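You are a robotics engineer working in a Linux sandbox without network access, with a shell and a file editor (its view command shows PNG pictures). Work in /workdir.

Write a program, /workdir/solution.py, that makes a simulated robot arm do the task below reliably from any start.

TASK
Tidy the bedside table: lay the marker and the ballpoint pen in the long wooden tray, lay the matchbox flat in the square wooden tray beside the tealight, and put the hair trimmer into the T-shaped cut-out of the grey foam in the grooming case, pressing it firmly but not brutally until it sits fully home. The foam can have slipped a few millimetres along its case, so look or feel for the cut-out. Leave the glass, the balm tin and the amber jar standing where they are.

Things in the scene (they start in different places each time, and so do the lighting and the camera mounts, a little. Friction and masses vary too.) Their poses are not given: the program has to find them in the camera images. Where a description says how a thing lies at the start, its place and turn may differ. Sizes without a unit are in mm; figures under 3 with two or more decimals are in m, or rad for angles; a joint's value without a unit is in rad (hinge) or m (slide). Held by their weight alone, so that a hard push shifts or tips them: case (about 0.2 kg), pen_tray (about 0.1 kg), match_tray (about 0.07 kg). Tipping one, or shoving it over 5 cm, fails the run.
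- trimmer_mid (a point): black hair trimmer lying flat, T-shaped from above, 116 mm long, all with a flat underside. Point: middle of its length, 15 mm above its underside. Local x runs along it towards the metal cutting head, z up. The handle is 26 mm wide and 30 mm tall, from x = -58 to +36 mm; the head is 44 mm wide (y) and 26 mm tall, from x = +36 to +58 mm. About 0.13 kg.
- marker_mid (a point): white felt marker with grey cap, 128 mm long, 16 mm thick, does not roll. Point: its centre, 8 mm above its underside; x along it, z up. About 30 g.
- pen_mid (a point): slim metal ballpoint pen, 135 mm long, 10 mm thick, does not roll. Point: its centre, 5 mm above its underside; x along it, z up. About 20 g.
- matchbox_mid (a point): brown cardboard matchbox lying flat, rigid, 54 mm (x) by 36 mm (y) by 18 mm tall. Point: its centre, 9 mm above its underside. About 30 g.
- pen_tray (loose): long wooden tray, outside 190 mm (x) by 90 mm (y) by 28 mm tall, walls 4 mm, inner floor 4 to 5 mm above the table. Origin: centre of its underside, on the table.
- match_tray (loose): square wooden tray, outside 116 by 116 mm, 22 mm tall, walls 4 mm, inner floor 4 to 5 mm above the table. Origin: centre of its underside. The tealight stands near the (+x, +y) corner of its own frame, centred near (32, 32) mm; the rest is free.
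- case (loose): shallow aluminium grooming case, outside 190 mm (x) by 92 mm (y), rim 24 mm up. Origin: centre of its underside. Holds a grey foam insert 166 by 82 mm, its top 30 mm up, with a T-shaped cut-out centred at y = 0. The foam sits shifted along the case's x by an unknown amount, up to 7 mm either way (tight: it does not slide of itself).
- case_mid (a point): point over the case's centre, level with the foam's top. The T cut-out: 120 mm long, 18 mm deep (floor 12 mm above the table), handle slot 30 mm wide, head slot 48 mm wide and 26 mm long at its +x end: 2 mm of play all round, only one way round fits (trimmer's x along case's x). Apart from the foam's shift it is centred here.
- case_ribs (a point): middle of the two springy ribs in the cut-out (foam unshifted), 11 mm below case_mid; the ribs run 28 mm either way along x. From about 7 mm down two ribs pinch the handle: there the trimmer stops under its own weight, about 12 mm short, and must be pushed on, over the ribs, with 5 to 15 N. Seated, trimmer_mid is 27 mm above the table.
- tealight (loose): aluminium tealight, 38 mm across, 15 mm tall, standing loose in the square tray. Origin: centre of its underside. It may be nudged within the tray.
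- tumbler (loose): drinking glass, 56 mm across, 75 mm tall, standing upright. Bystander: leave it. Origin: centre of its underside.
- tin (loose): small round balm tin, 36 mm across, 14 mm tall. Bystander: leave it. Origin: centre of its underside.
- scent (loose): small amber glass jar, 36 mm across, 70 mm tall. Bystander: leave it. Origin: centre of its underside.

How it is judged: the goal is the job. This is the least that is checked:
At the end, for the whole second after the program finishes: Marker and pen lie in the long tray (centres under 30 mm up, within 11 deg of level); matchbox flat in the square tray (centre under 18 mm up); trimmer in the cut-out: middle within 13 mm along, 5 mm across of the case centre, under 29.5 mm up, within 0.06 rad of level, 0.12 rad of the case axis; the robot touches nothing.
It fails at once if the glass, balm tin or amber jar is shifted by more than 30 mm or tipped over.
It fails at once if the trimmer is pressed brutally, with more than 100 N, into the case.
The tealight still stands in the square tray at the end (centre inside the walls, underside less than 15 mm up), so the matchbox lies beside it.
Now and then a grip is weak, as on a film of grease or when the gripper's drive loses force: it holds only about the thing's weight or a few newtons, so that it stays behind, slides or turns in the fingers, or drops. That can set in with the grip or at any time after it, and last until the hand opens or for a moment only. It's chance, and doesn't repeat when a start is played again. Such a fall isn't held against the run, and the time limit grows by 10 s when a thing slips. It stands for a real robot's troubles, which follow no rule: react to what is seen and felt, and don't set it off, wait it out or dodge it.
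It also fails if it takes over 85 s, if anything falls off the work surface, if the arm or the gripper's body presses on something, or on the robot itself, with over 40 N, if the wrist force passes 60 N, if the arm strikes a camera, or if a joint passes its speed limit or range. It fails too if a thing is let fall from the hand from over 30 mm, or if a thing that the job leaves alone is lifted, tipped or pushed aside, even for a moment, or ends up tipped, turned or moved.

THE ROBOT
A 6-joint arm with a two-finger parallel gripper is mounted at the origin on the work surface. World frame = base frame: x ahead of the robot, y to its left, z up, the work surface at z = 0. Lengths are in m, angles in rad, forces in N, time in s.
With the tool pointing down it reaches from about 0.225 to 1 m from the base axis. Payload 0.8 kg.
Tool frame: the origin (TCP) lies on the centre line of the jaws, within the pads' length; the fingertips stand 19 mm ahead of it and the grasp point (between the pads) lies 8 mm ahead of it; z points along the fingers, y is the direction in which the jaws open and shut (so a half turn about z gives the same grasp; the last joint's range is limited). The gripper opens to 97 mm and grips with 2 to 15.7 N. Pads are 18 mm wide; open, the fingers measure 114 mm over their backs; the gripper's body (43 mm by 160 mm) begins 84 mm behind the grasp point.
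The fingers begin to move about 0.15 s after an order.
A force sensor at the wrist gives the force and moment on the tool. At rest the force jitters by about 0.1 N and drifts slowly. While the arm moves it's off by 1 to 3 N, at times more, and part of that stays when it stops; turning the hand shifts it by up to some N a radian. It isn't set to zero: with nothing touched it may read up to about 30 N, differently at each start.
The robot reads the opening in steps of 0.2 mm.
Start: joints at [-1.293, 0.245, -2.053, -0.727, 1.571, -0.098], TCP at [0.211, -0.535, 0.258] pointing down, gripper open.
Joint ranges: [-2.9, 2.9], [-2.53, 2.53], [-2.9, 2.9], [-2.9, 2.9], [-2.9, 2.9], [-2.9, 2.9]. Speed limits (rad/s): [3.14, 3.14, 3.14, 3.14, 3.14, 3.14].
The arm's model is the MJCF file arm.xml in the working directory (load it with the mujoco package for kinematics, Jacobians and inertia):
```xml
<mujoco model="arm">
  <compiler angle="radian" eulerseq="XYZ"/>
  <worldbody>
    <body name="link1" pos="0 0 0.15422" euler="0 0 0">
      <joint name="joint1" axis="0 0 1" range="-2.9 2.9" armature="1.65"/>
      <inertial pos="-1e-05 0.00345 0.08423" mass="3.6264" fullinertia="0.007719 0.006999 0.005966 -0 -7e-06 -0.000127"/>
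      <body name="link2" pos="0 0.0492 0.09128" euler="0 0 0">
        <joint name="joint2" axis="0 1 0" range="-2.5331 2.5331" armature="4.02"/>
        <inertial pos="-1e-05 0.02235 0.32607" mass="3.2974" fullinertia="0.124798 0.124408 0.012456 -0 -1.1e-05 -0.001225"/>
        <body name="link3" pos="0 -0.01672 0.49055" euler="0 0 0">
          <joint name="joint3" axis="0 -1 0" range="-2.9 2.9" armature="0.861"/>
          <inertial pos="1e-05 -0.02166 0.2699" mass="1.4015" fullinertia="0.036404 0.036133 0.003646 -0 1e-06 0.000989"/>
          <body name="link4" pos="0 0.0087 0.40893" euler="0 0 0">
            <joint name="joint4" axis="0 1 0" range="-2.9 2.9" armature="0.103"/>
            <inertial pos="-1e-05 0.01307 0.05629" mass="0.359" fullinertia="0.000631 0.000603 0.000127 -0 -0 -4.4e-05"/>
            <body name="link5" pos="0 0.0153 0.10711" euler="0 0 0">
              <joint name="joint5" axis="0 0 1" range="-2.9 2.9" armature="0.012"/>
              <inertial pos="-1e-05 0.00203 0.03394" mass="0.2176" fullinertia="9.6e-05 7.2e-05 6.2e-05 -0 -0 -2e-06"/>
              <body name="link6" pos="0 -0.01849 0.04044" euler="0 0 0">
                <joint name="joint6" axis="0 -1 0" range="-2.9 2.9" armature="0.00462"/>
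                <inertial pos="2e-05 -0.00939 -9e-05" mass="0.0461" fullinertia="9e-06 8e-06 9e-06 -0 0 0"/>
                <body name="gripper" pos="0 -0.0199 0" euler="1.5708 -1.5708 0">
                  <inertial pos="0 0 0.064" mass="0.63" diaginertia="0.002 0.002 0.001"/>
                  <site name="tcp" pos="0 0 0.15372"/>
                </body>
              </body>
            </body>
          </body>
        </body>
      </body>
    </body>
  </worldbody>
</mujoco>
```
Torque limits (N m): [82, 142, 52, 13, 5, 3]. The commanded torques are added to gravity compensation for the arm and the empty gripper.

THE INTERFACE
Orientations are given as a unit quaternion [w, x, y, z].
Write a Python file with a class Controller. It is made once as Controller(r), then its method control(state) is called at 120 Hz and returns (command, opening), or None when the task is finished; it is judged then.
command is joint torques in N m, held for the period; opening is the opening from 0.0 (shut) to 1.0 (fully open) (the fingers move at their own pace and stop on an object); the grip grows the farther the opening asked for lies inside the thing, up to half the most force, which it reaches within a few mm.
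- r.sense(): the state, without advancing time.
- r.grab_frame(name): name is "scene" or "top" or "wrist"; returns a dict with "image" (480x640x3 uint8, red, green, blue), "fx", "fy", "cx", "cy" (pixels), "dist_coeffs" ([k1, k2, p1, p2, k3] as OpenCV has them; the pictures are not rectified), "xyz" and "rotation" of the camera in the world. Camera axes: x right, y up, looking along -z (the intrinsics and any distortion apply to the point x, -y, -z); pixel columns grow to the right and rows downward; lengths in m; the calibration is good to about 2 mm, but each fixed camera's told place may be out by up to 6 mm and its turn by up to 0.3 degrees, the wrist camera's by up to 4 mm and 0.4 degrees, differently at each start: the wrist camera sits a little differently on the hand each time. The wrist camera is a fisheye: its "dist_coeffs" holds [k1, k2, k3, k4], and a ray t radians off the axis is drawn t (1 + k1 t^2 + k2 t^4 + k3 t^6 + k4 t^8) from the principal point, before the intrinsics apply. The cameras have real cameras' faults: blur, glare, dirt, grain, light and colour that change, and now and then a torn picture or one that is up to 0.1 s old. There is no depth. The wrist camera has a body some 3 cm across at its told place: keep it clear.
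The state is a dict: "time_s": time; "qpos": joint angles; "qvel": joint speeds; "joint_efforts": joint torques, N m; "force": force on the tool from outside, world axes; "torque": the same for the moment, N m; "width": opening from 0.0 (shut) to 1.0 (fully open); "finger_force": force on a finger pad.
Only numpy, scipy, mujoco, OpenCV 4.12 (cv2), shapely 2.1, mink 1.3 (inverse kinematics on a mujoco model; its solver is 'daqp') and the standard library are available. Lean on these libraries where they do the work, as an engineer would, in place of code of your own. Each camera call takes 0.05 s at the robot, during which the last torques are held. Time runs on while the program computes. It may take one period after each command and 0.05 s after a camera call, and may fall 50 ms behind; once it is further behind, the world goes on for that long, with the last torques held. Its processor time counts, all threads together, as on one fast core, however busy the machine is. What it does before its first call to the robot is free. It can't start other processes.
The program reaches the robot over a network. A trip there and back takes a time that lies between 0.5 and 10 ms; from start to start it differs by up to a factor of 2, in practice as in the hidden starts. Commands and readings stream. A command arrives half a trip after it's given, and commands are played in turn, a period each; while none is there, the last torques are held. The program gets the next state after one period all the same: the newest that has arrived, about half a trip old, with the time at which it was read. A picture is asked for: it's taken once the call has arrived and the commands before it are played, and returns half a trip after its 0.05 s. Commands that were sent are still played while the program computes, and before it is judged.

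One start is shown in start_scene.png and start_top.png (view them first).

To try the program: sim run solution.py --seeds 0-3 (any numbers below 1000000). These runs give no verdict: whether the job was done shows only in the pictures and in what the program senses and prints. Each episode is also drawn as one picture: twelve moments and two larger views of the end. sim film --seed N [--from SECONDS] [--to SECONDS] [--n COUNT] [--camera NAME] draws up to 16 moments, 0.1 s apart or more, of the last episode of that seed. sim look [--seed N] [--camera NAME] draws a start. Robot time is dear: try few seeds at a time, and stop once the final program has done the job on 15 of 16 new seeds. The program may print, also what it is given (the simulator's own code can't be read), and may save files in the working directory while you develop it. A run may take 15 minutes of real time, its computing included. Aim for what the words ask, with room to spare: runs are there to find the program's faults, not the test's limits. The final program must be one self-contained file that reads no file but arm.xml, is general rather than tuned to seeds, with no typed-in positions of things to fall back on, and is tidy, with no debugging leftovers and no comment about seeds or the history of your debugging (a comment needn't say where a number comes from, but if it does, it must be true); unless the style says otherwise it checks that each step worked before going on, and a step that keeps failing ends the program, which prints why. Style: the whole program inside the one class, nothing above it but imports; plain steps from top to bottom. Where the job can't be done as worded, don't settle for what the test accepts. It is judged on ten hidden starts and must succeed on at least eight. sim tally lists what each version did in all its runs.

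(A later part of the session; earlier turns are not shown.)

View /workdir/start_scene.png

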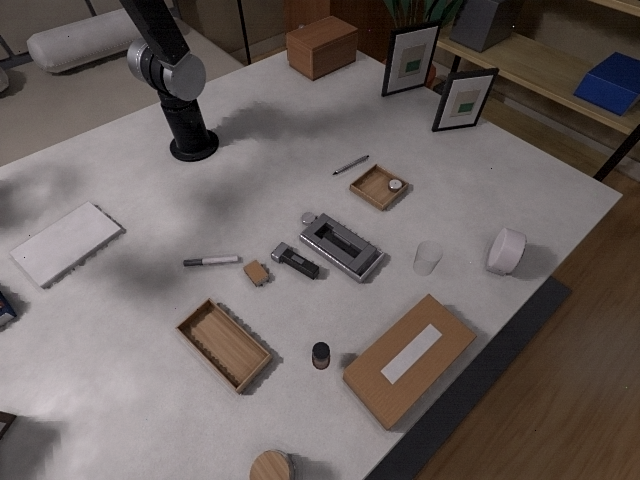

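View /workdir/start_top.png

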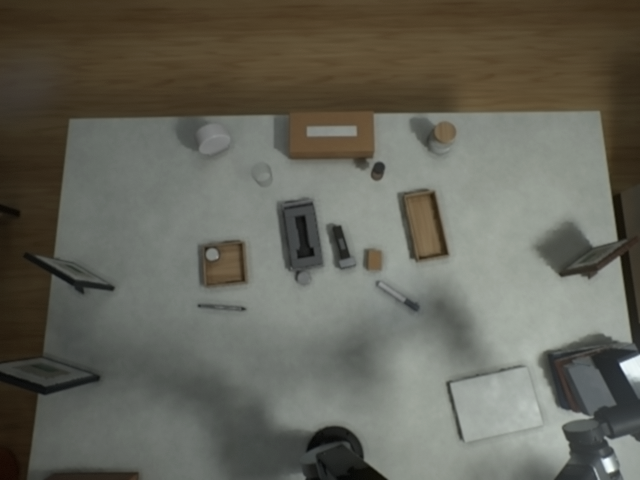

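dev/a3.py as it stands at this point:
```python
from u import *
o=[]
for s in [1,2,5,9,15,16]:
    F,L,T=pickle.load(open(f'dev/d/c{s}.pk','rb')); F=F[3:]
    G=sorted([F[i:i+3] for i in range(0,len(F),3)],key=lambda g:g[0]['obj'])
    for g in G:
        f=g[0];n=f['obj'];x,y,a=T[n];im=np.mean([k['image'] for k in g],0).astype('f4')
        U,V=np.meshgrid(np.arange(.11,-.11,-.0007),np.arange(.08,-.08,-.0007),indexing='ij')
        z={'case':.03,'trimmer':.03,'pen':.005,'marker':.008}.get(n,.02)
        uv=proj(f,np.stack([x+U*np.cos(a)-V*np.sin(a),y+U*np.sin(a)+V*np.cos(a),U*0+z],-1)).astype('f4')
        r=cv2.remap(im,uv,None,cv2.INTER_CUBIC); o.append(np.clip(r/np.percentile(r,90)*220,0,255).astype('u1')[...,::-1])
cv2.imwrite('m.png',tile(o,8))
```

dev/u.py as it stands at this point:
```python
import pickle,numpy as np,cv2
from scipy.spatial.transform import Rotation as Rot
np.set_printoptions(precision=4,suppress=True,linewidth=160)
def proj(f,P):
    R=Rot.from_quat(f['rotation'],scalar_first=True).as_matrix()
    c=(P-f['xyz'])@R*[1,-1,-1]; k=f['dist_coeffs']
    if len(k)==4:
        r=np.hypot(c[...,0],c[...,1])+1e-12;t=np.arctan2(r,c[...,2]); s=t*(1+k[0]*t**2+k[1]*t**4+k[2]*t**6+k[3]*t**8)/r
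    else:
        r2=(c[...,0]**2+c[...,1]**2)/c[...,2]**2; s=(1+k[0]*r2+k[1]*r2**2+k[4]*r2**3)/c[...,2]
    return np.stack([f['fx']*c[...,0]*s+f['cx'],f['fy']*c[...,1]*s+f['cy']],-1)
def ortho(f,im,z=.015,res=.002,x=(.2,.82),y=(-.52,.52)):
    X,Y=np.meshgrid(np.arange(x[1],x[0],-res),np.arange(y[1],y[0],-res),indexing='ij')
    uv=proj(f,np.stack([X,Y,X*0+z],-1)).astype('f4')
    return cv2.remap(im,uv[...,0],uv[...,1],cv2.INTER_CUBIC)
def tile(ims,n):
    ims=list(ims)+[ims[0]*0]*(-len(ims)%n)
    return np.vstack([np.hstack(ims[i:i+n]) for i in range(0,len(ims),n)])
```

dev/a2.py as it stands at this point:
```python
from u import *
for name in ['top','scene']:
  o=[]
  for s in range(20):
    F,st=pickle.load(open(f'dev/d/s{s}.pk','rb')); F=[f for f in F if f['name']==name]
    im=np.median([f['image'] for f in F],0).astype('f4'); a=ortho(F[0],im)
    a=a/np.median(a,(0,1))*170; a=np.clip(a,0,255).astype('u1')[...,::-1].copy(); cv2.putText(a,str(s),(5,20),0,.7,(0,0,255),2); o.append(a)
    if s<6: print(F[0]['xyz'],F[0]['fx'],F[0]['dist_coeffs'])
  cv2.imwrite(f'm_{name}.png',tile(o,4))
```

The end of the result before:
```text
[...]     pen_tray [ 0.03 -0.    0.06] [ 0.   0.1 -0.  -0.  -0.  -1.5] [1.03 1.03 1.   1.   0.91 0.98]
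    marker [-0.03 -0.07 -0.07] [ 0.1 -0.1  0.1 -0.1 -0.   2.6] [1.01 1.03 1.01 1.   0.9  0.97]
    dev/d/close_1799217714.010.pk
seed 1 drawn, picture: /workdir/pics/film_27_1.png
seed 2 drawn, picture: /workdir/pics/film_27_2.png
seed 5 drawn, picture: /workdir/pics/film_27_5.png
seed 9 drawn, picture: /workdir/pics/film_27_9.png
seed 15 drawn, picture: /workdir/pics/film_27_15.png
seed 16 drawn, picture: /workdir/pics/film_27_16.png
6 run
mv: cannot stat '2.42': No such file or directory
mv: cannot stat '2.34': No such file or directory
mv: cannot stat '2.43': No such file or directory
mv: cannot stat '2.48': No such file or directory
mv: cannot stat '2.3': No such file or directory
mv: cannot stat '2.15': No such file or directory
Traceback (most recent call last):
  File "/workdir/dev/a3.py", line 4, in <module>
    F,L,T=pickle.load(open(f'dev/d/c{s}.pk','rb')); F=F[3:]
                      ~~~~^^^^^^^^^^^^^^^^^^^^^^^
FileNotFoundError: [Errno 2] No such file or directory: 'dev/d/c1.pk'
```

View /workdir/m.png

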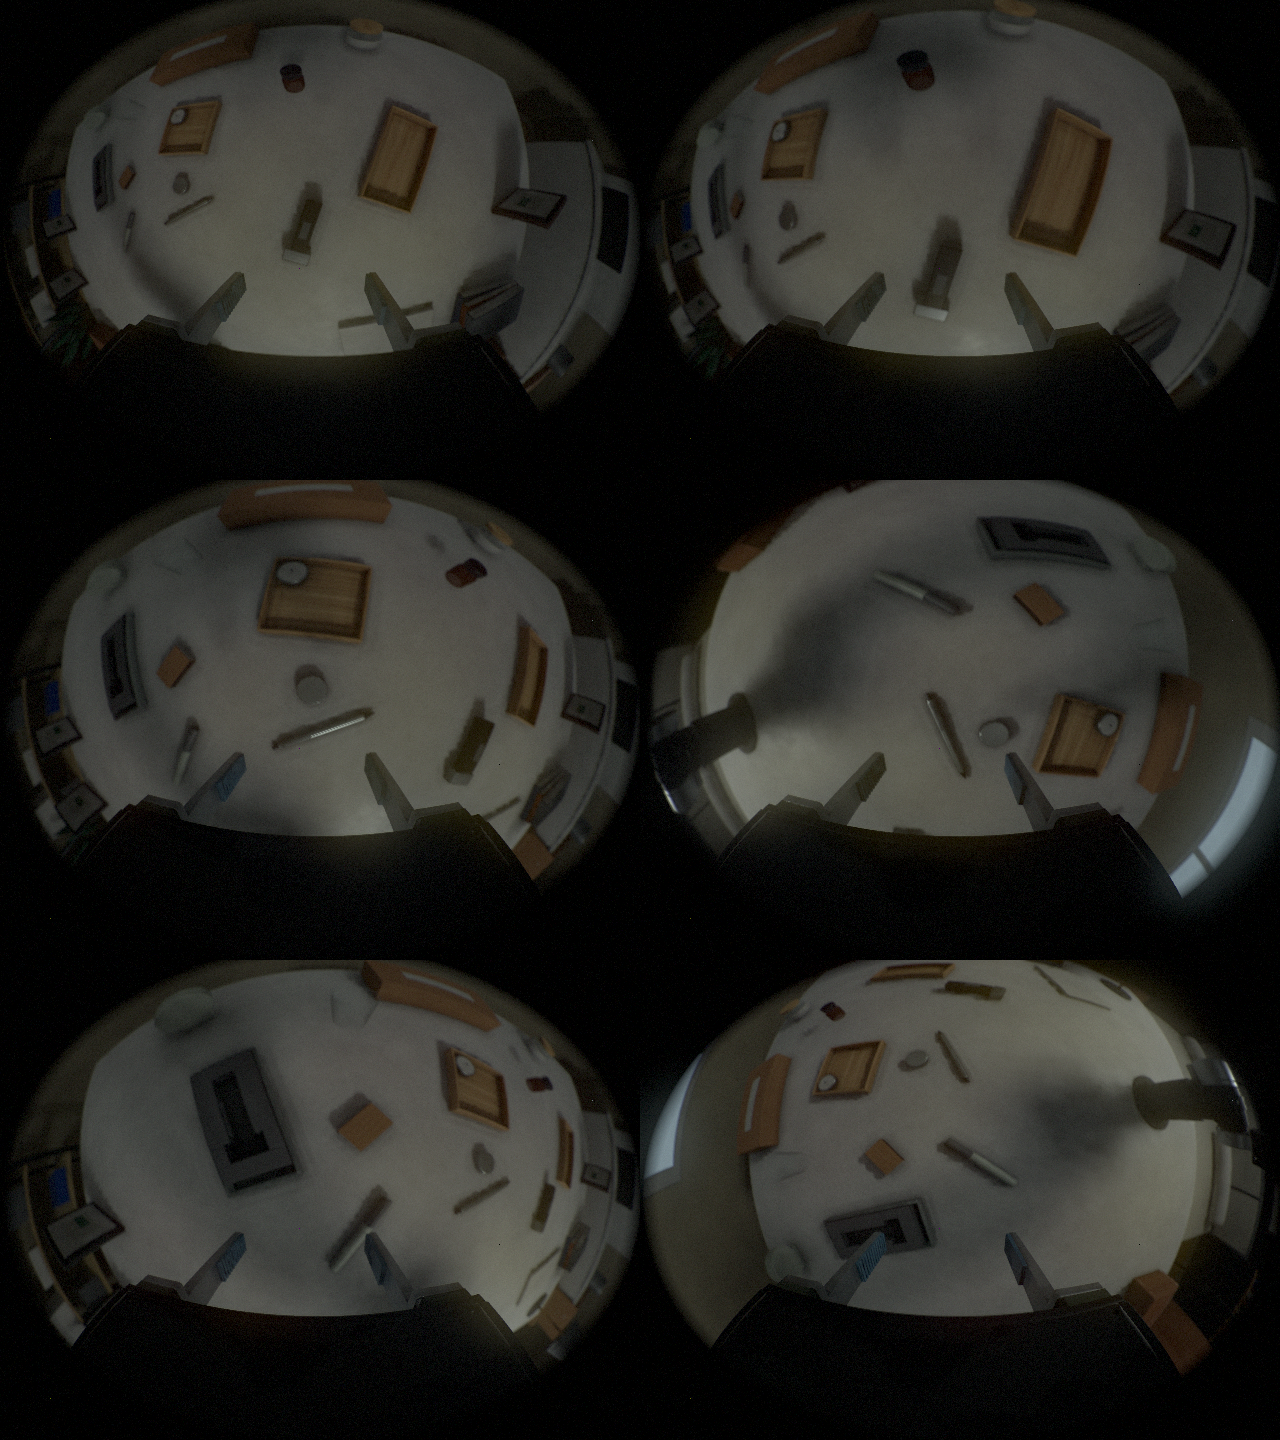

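```bash
cd /workdir; grep -E "^seed.*ran|close_" t.txt| paste - - | awk '{print "mv "$NF" dev/d/c"$2}' | sed 's/:$/.pk/' | sh; python dev/a3.py
```

View /workdir/m.png

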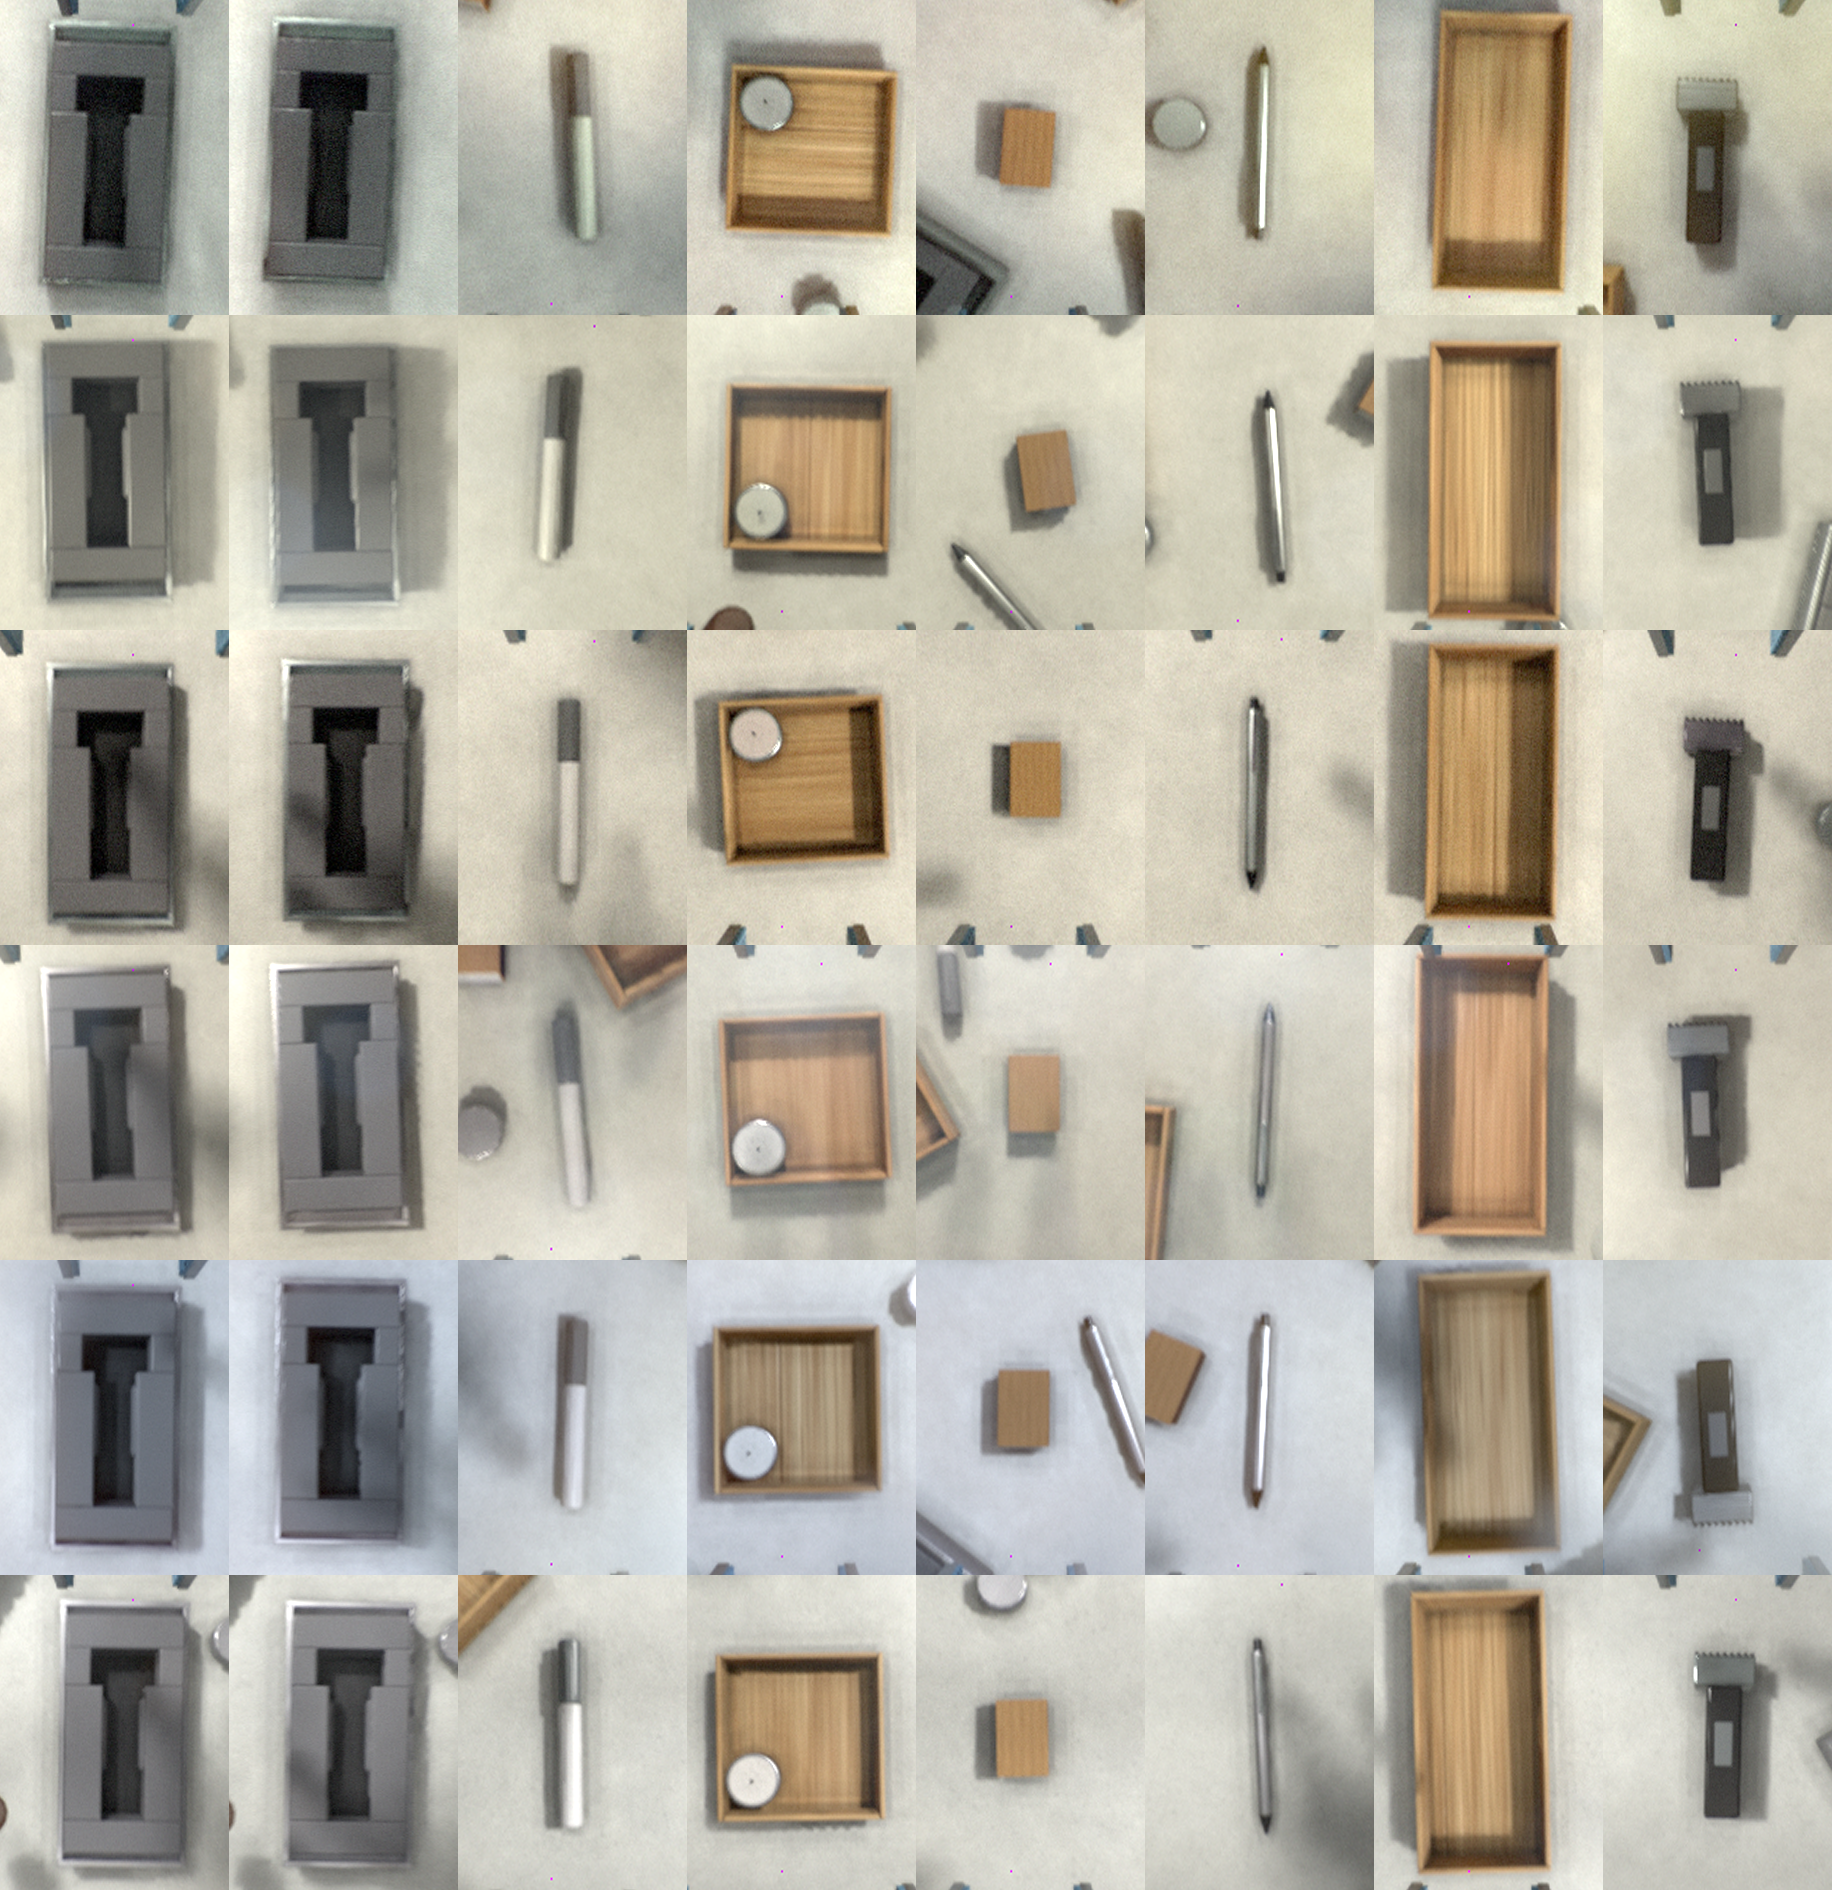

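```bash
cd /workdir; cat > dev/vis.py <<'E'
import cv2
import numpy as np
from scipy.optimize import minimize
from scipy.spatial.transform import Rotation
import shapely
class V:
    DARK, LIGHT, BROWN, EDGE, PLAIN = range(5)
    def shapes(self):
        D, L, B, E, P = range(5)
        def box(x0, x1, h): return [(x0, -h), (x1, -h), (x1, h), (x0, h), (x0, -h)]
        def ring(r): return [(r*np.cos(a), r*np.sin(a)) for a in np.linspace(0, 2*np.pi, 11)]
        def sides(x0, x1, h, z, kind): return [([(x0, -h), (x1, -h)], z, kind), ([(x1, h), (x0, h)], z, kind)]
        slot = [(-60,-15),(34,-15),(34,-24),(60,-24),(60,24),(34,24),(34,15),(-60,15),(-60,-15)]
        return {
         'pen_tray': self.shape(2, 50, [(box(-95, 95, 45), 28, B)]),
         'match_tray': self.shape(4, 30, [(box(-58, 58, 58), 22, B)]),
         'case': self.shape(1, 48, [(box(-92, 92, 43), 26, D), (slot, 30, D)]),
         'slot': self.shape(1, 24, [(slot, 30, D)]),
         'trimmer': self.shape(1, 24, [(box(-58, 36, 13), 30, D), (box(-21, 9, 6), 30, L),
                     ([(36,-13),(36,-22),(58,-22),(58,22),(36,22),(36,13)], 26, E)]),
         'matchbox': self.shape(2, 18, [(box(-27, 27, 18), 18, B)]),
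         'jar': self.shape(0, 30, [(ring(18), 70, D)]),
         'marker': self.shape(1, 22, [(box(20, 64, 8), 10, D), ([(20,8),(-64,8),(-64,-8),(20,-8)], 8, E)]),
         'pen': self.shape(2, 24, [*sides(-58,58,4.5,5,E), (box(58,67,3.5),5,D), (box(-67,-58,3.5),5,D)]),
         'tin': self.shape(0, 30, [(ring(18), 14, E)]),
         'glass': self.shape(0, 30, [(ring(28), 75, E)]),
        }
    def shape(self, symmetry, piece, lines):
        ends, kinds = [], []
        for corners, z, kind in lines:
            for a, b in zip(corners, corners[1:]):
                cuts = np.linspace([*a, z], [*b, z], 1 + int(np.ceil(np.hypot(*np.subtract(a, b)) / piece)))
                ends += zip(cuts, cuts[1:]); kinds += [kind] * (len(cuts) - 1)
        ends = np.array(ends) / 1000
        along = ends[:, 1] - ends[:, 0]; length = np.linalg.norm(along, axis=1)
        return dict(ends=ends, kind=np.array(kinds), inward=np.cross([0, 0, 1], along / length[:, None]),
                    weight=np.sqrt(length)/np.sqrt(length).sum(), symmetry=symmetry, height=ends[0, 0, 2],
                    reach=np.abs(ends[..., :2]).max(), outline=shapely.MultiPoint(ends[..., :2].reshape(-1, 2)).convex_hull)
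    def project(self, f, P):
        c = (P - f['xyz']) @ Rotation.from_quat(f['rotation'], scalar_first=True).as_matrix() * [1, -1, -1]
        k = f['dist_coeffs']
        if len(k) == 4:
            r = np.hypot(c[..., 0], c[..., 1]) + 1e-12; t = np.arctan2(r, c[..., 2]); s = t*np.polyval([*k[::-1],1],t*t) / r
        else:
            r2 = (c[..., 0]**2 + c[..., 1]**2) / c[..., 2]**2; s = np.polyval([k[4],k[1],k[0],1],r2) / c[..., 2]
        return (c[..., :2] * s[..., None] * [f['fx'], f['fy']] + [f['cx'], f['cy']]).astype('f4')
    def plan_view(self, f, low, high, z, pixel):
        xy = np.dstack(np.meshgrid(np.arange(low[0], high[0], pixel), np.arange(low[1], high[1], pixel)))
        uv = self.project(f, np.dstack([xy, np.full(xy.shape[:2], z)]))
        rgb = cv2.GaussianBlur(cv2.remap(f['image'], uv, None, cv2.INTER_LINEAR, borderMode=cv2.BORDER_REPLICATE), (0, 0), .7)
        rgb += .12 * np.median(rgb[::4, ::4])
        tone = np.dstack([np.log(rgb.mean(2)), np.log(rgb[..., 0] / rgb[..., 2])])
        return dict(tone=tone, xy=xy, z=z, pixel=pixel, eye=f['xyz'])
    def score(self, shape, view, xy, yaw, base, gap, count):
        u = ((np.arange(count) + .5) / count)[:, None, None]
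        p = shape['ends'][:, 0] * (1 - u) + shape['ends'][:, 1] * u
        p = p + np.array([gap, -gap])[:, None, None, None] * shape['inward']
        p = p.reshape(-1, 3); c, s = np.cos(yaw), np.sin(yaw); eye = view['eye']
        k = ((eye[2] - view['z']) / (eye[2] - base - p[:, 2]) / view['pixel'])
        off = ((p[:, :2] @ [[c, s], [-s, c]] - eye[:2]) * k[:, None] + (eye[:2] - view['xy'][0, 0]) / view['pixel']).astype('f4')
        xy = np.atleast_2d(xy).astype('f4'); k = k.astype('f4')[:, None]
        t = cv2.remap(view['tone'], off[:, :1] + k * xy[:, 0], off[:, 1:] + k * xy[:, 1], cv2.INTER_LINEAR, borderMode=cv2.BORDER_REPLICATE)
        t = t.reshape(2, count, -1, len(xy), 2); step = (t[0] - t[1]).mean(0)
        light, brown = step[..., 0], step[..., 1]; kind = shape['kind'][:, None]
        v = np.select([kind == 0, kind == 1, kind == 2], [-light, light, 1.5*brown], np.hypot(light, brown)-.03)
        return shape['weight'] @ (v / (np.abs(v) + .15))
    def polish(self, shape, view, pose, base, gap, count):
        unit = np.array([gap, gap, gap / shape['reach']])
        def cost(d):
            p = pose + d * unit
            return -self.score(shape, view, p[:2], p[2], base, gap, count)[0]
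        r = minimize(cost, np.zeros(3), method='Nelder-Mead', options=dict(initial_simplex=np.vstack([np.zeros(3), np.eye(3)]), xatol=.08, fatol=.002))
        return -r.fun, pose + r.x * unit
    def search(self, shape, view, spots, base, gap, yaws=None):
        if yaws is None:
            yaws = np.arange(0, 2*np.pi/shape['symmetry'], 2*gap/shape['reach']) if shape['symmetry'] else [0]
        S = np.array([self.score(shape, view, spots, a, base, gap, 2) for a in yaws])
        found = []
        for _ in range(4):
            i, j = np.unravel_index(S.argmax(), S.shape)
            found.append(self.polish(shape, view, np.r_[spots[j], yaws[i]], base, gap, 5))
            S[np.ix_(np.cos(np.subtract(yaws, yaws[i])) > .9, np.linalg.norm(spots - spots[j], axis=1) < 4*gap)] = -1
        return sorted(found, key=lambda f: -f[0])
    def footprint(self, name, pose):
        c, s = np.cos(pose[2]), np.sin(pose[2])
        return shapely.affinity.affine_transform(self.S[name]['outline'], [c, -s, s, c, *pose[:2]])
import shapely.affinity
E
cat > dev/t1.py <<'E'
from u import *
import vis,sys,time,shapely
cv2.setNumThreads(1)
v=vis.V();v.S=v.shapes();name=sys.argv[1];o=[]
for s in range(20):
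    F,st=pickle.load(open(f'dev/d/s{s}.pk','rb')); F=[f for f in F if f['name']==name]
    f=dict(F[0],image=np.median([f['image'] for f in F],0).astype('f4'));t=time.time();txt=''
    a=ortho(f,f['image']);a=np.clip(a/np.median(a,(0,1))*170,0,255).astype('u1')[...,::-1].copy()
    view=v.plan_view(f,(.15,-.58),(.86,.58),.02,.002)
    T=view['tone'];busy=np.abs(T-cv2.blur(T,(21,21))).sum(2);busy=cv2.dilate(busy,np.ones((5,5)))>.1
    busy|=T[...,1]>np.median(T[...,1])+.2
    xy=view['xy'];busy&=(abs(xy[...,0]-.5)<.27)&(abs(xy[...,1])<.5)
    spots=xy[::2,::2][busy[::2,::2]];txt+=str(len(spots))
    for n,col in zip(['pen_tray','match_tray','case','trimmer','matchbox','jar','marker','pen','tin','glass'],[(255,0,0)]*3+[(0,0,255),(0,255,0),(0,255,255),(255,0,255),(255,255,0),(0,128,255),(255,255,255)]):
        big=n in('pen_tray','match_tray','case')
        R=v.search(v.S[n],view,spots[::3] if big else spots,0,.007 if big else .004);sc,b=R[0]
        sec=max([0]+[r[0] for r in R if np.hypot(*(r[1]-b)[:2])>.015 or (n in('case','trimmer','marker') and np.cos(r[1][2]-b[2])<0)])
        txt+=f' {n[:5]} {sc:.2f}/{sec:.2f}'
        fp=v.footprint(n,b);spots=spots[~shapely.contains_xy(fp.buffer(.012),*spots.T)]
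        for e in v.S[n]['ends']:
            P=e[:,:2]@[[np.cos(b[2]),np.sin(b[2])],[-np.sin(b[2]),np.cos(b[2])]]+b[:2]
            cv2.polylines(a,[(np.c_[.52-P[:,1],.82-P[:,0]]/.002).round().astype(int)],True,col)
    print(s,txt,'%.1f'%(time.time()-t));o.append(a)
cv2.imwrite(f'm_{name}.png',tile(o,4))
E
export OMP_NUM_THREADS=1; python dev/t1.py top > t.txt & python dev/t1.py scene; wait; cat t.txt
```

View /workdir/m_top.png

```text
0 8431 pen_t 0.76/0.51 match 0.69/0.49 case 0.64/0.57 trimm 0.67/0.61 match 0.69/0.00 jar 0.70/0.66 marke 0.65/0.64 pen 0.58/0.54 tin 0.54/0.53 glass 0.67/0.61 0.7
1 9118 pen_t 0.80/0.54 match 0.80/0.45 case 0.80/0.72 trimm 0.52/0.42 match 0.70/0.00 jar 0.80/0.73 marke 0.70/0.69 pen 0.58/0.58 tin 0.65/0.61 glass 0.58/0.57 0.8
2 9250 pen_t 0.81/0.53 match 0.79/0.44 case 0.71/0.63 trimm 0.60/0.49 match 0.72/0.71 jar 0.80/0.71 marke 0.70/0.67 pen 0.59/0.53 tin 0.63/0.49 glass 0.67/0.67 0.9
3 8749 pen_t 0.79/0.58 match 0.79/0.43 case 0.64/0.60 trimm 0.69/0.53 match 0.68/0.67 jar 0.64/0.59 marke 0.70/0.68 pen 0.57/0.54 tin 0.58/0.56 glass 0.68/0.54 1.3
4 8867 pen_t 0.80/0.66 match 0.79/0.43 case 0.68/0.62 trimm 0.57/0.47 match 0.65/0.00 jar 0.83/0.69 marke 0.68/0.66 pen 0.63/0.59 tin 0.59/0.56 glass 0.66/0.62 1.5
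5 9248 pen_t 0.74/0.63 match 0.78/0.45 case 0.74/0.57 trimm 0.71/0.63 match 0.71/0.00 jar 0.87/0.72 marke 0.67/0.64 pen 0.77/0.60 tin 0.72/0.63 glass 0.68/0.59 1.5
6 8728 pen_t 0.74/0.48 match 0.79/0.00 case 0.66/0.57 trimm 0.69/0.51 match 0.71/0.00 jar 0.86/0.69 marke 0.63/0.60 pen 0.58/0.56 tin 0.58/0.47 glass 0.72/0.70 0.9
7 9024 pen_t 0.80/0.46 match 0.77/0.00 case 0.68/0.65 trimm 0.69/0.52 match 0.69/0.00 jar 0.88/0.78 marke 0.70/0.69 pen 0.60/0.56 tin 0.58/0.56 glass 0.74/0.67 0.8
8 8713 pen_t 0.77/0.00 match 0.76/0.41 case 0.71/0.65 trimm 0.76/0.60 match 0.69/0.00 jar 0.85/0.73 marke 0.61/0.59 pen 0.69/0.55 tin 0.61/0.61 glass 0.69/0.60 0.8
9 9257 pen_t 0.76/0.48 match 0.74/0.45 case 0.62/0.54 trimm 0.70/0.60 match 0.67/0.00 jar 0.85/0.70 marke 0.71/0.70 pen 0.73/0.63 tin 0.71/0.63 glass 0.70/0.68 0.8
10 8889 pen_t 0.79/0.45 match 0.73/0.48 case 0.66/0.52 trimm 0.54/0.49 match 0.68/0.00 jar 0.83/0.70 marke 0.74/0.73 pen 0.75/0.60 tin 0.61/0.58 glass 0.69/0.65 0.8
11 9680 pen_t 0.85/0.58 match 0.83/0.45 case 0.69/0.61 trimm 0.59/0.49 match 0.71/0.00 jar 0.85/0.76 marke 0.62/0.60 pen 0.69/0.63 tin 0.71/0.59 glass 0.74/0.67 0.9
12 8357 pen_t 0.78/0.54 match 0.77/0.00 case 0.73/0.65 trimm 0.51/0.50 match 0.64/0.00 jar 0.78/0.68 marke 0.73/0.70 pen 0.56/0.55 tin 0.58/0.54 glass 0.56/0.51 0.9
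13 8746 pen_t 0.81/0.51 match 0.69/0.49 case 0.61/0.52 trimm 0.58/0.48 match 0.62/0.00 jar 0.82/0.68 marke 0.68/0.65 pen 0.74/0.54 tin 0.67/0.67 glass 0.67/0.67 1.2
14 9249 pen_t 0.81/0.50 match 0.75/0.44 case 0.73/0.64 trimm 0.69/0.63 match 0.69/0.00 jar 0.85/0.66 marke 0.70/0.70 pen 0.62/0.52 tin 0.58/0.57 glass 0.71/0.68 1.4
15 8880 pen_t 0.80/0.67 match 0.78/0.00 case 0.77/0.68 trimm 0.56/0.42 match 0.71/0.00 jar 0.87/0.70 marke 0.72/0.71 pen 0.57/0.57 tin 0.63/0.62 glass 0.68/0.61 1.2
16 7898 pen_t 0.69/0.00 match 0.49/0.38 case 0.66/0.59 trimm 0.61/0.46 match 0.65/0.00 jar 0.80/0.69 marke 0.58/0.57 pen 0.46/0.45 tin 0.77/0.52 glass 0.56/0.55 1.2
17 8825 pen_t 0.80/0.50 match 0.79/0.45 case 0.73/0.66 trimm 0.55/0.47 match 0.63/0.00 jar 0.86/0.62 marke 0.71/0.68 pen 0.58/0.51 tin 0.59/0.55 glass 0.71/0.69 1.1
18 9256 pen_t 0.79/0.52 match 0.75/0.49 case 0.70/0.65 trimm 0.66/0.51 match 0.68/0.00 jar 0.81/0.68 marke 0.72/0.69 pen 0.69/0.57 tin 0.60/0.56 glass 0.59/0.52 1.2
19 8610 pen_t 0.81/0.53 match 0.73/0.50 case 0.68/0.63 trimm 0.75/0.57 match 0.68/0.00 jar 0.84/0.67 marke 0.70/0.62 pen 0.66/0.57 tin 0.68/0.59 glass 0.66/0.61 1.4
0 7201 pen_t 0.73/0.48 match 0.57/0.00 case 0.49/0.45 trimm 0.61/0.46 match 0.65/0.00 jar 0.66/0.58 marke 0.63/0.60 pen 0.51/0.51 tin 0.55/0.51 glass 0.56/0.46 0.6
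1 7689 pen_t 0.76/0.49 match 0.72/0.00 case 0.76/0.68 trimm 0.62/0.54 match 0.65/0.00 jar 0.76/0.66 marke 0.59/0.57 pen 0.67/0.61 tin 0.74/0.55 glass 0.60/0.53 0.7
2 8611 pen_t 0.79/0.47 match 0.77/0.51 case 0.70/0.64 trimm 0.73/0.61 match 0.67/0.00 jar 0.84/0.76 marke 0.76/0.75 pen 0.73/0.61 tin 0.85/0.55 glass 0.54/0.52 0.8
3 8126 pen_t 0.75/0.49 match 0.71/0.48 case 0.62/0.56 trimm 0.59/0.46 match 0.63/0.00 jar 0.82/0.68 marke 0.71/0.67 pen 0.68/0.57 tin 0.81/0.58 glass 0.55/0.53 1.0
4 8274 pen_t 0.77/0.44 match 0.73/0.00 case 0.70/0.63 trimm 0.72/0.62 match 0.63/0.54 jar 0.78/0.67 marke 0.70/0.66 pen 0.62/0.51 tin 0.77/0.59 glass 0.49/0.41 1.1
5 7552 pen_t 0.65/0.00 match 0.67/0.46 case 0.69/0.61 trimm 0.71/0.59 match 0.61/0.00 jar 0.82/0.67 marke 0.56/0.56 pen 0.46/0.44 tin 0.81/0.48 glass 0.43/0.33 0.9
6 9000 pen_t 0.78/0.49 match 0.73/0.00 case 0.70/0.63 trimm 0.71/0.56 match 0.67/0.00 jar 0.83/0.71 marke 0.70/0.67 pen 0.57/0.50 tin 0.68/0.58 glass 0.48/0.48 1.4
7 8439 pen_t 0.80/0.00 match 0.76/0.00 case 0.59/0.46 trimm 0.67/0.55 match 0.65/0.00 jar 0.84/0.70 marke 0.66/0.65 pen 0.49/0.48 tin 0.58/0.54 glass 0.63/0.50 1.1
8 8685 pen_t 0.73/0.00 match 0.72/0.00 case 0.75/0.68 trimm 0.67/0.53 match 0.69/0.00 jar 0.80/0.65 marke 0.72/0.68 pen 0.75/0.54 tin 0.55/0.47 glass 0.57/0.48 0.8
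9 7604 pen_t 0.72/0.49 match 0.66/0.00 case 0.65/0.57 trimm 0.61/0.52 match 0.59/0.00 jar 0.81/0.69 marke 0.62/0.58 pen 0.46/0.42 tin 0.81/0.45 glass 0.32/0.32 0.7
10 8057 pen_t 0.77/0.00 match 0.73/0.00 case 0.61/0.52 trimm 0.71/0.60 match 0.63/0.00 jar 0.81/0.72 marke 0.59/0.57 pen 0.58/0.49 tin 0.53/0.53 glass 0.41/0.40 0.7
11 7128 pen_t 0.68/0.00 match 0.65/0.00 case 0.61/0.54 trimm 0.58/0.41 match 0.52/0.00 jar 0.74/0.67 marke 0.55/0.54 pen 0.52/0.51 tin 0.61/0.45 glass 0.47/0.39 0.6
12 7808 pen_t 0.77/0.48 match 0.74/0.00 case 0.60/0.53 trimm 0.63/0.59 match 0.65/0.00 jar 0.80/0.68 marke 0.70/0.66 pen 0.72/0.70 tin 0.80/0.59 glass 0.60/0.56 0.7
13 7882 pen_t 0.76/0.00 match 0.76/0.00 case 0.68/0.61 trimm 0.65/0.60 match 0.66/0.00 jar 0.82/0.67 marke 0.58/0.57 pen 0.52/0.45 tin 0.82/0.48 glass 0.65/0.47 0.7
14 8118 pen_t 0.74/0.53 match 0.71/0.00 case 0.65/0.56 trimm 0.69/0.58 match 0.63/0.00 jar 0.83/0.69 marke 0.72/0.72 pen 0.61/0.51 tin 0.82/0.54 glass 0.47/0.43 1.0
15 7787 pen_t 0.76/0.51 match 0.74/0.00 case 0.69/0.61 trimm 0.64/0.54 match 0.66/0.00 jar 0.79/0.65 marke 0.60/0.58 pen 0.67/0.63 tin 0.78/0.51 glass 0.42/0.42 1.0
16 7476 pen_t 0.76/0.49 match 0.75/0.47 case 0.62/0.53 trimm 0.67/0.60 match 0.63/0.00 jar 0.79/0.69 marke 0.62/0.62 pen 0.51/0.44 tin 0.78/0.41 glass 0.36/0.34 0.9
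17 8368 pen_t 0.70/0.00 match 0.70/0.00 case 0.73/0.66 trimm 0.68/0.57 match 0.66/0.00 jar 0.80/0.72 marke 0.68/0.66 pen 0.68/0.62 tin 0.79/0.53 glass 0.47/0.45 1.2
18 7481 pen_t 0.71/0.47 match 0.65/0.39 case 0.67/0.61 trimm 0.68/0.59 match 0.58/0.00 jar 0.81/0.68 marke 0.62/0.61 pen 0.56/0.49 tin 0.81/0.56 glass 0.49/0.42 1.0
19 8097 pen_t 0.75/0.42 match 0.74/0.00 case 0.70/0.63 trimm 0.74/0.64 match 0.63/0.00 jar 0.82/0.69 marke 0.69/0.66 pen 0.64/0.58 tin 0.81/0.59 glass 0.46/0.45 1.3
```

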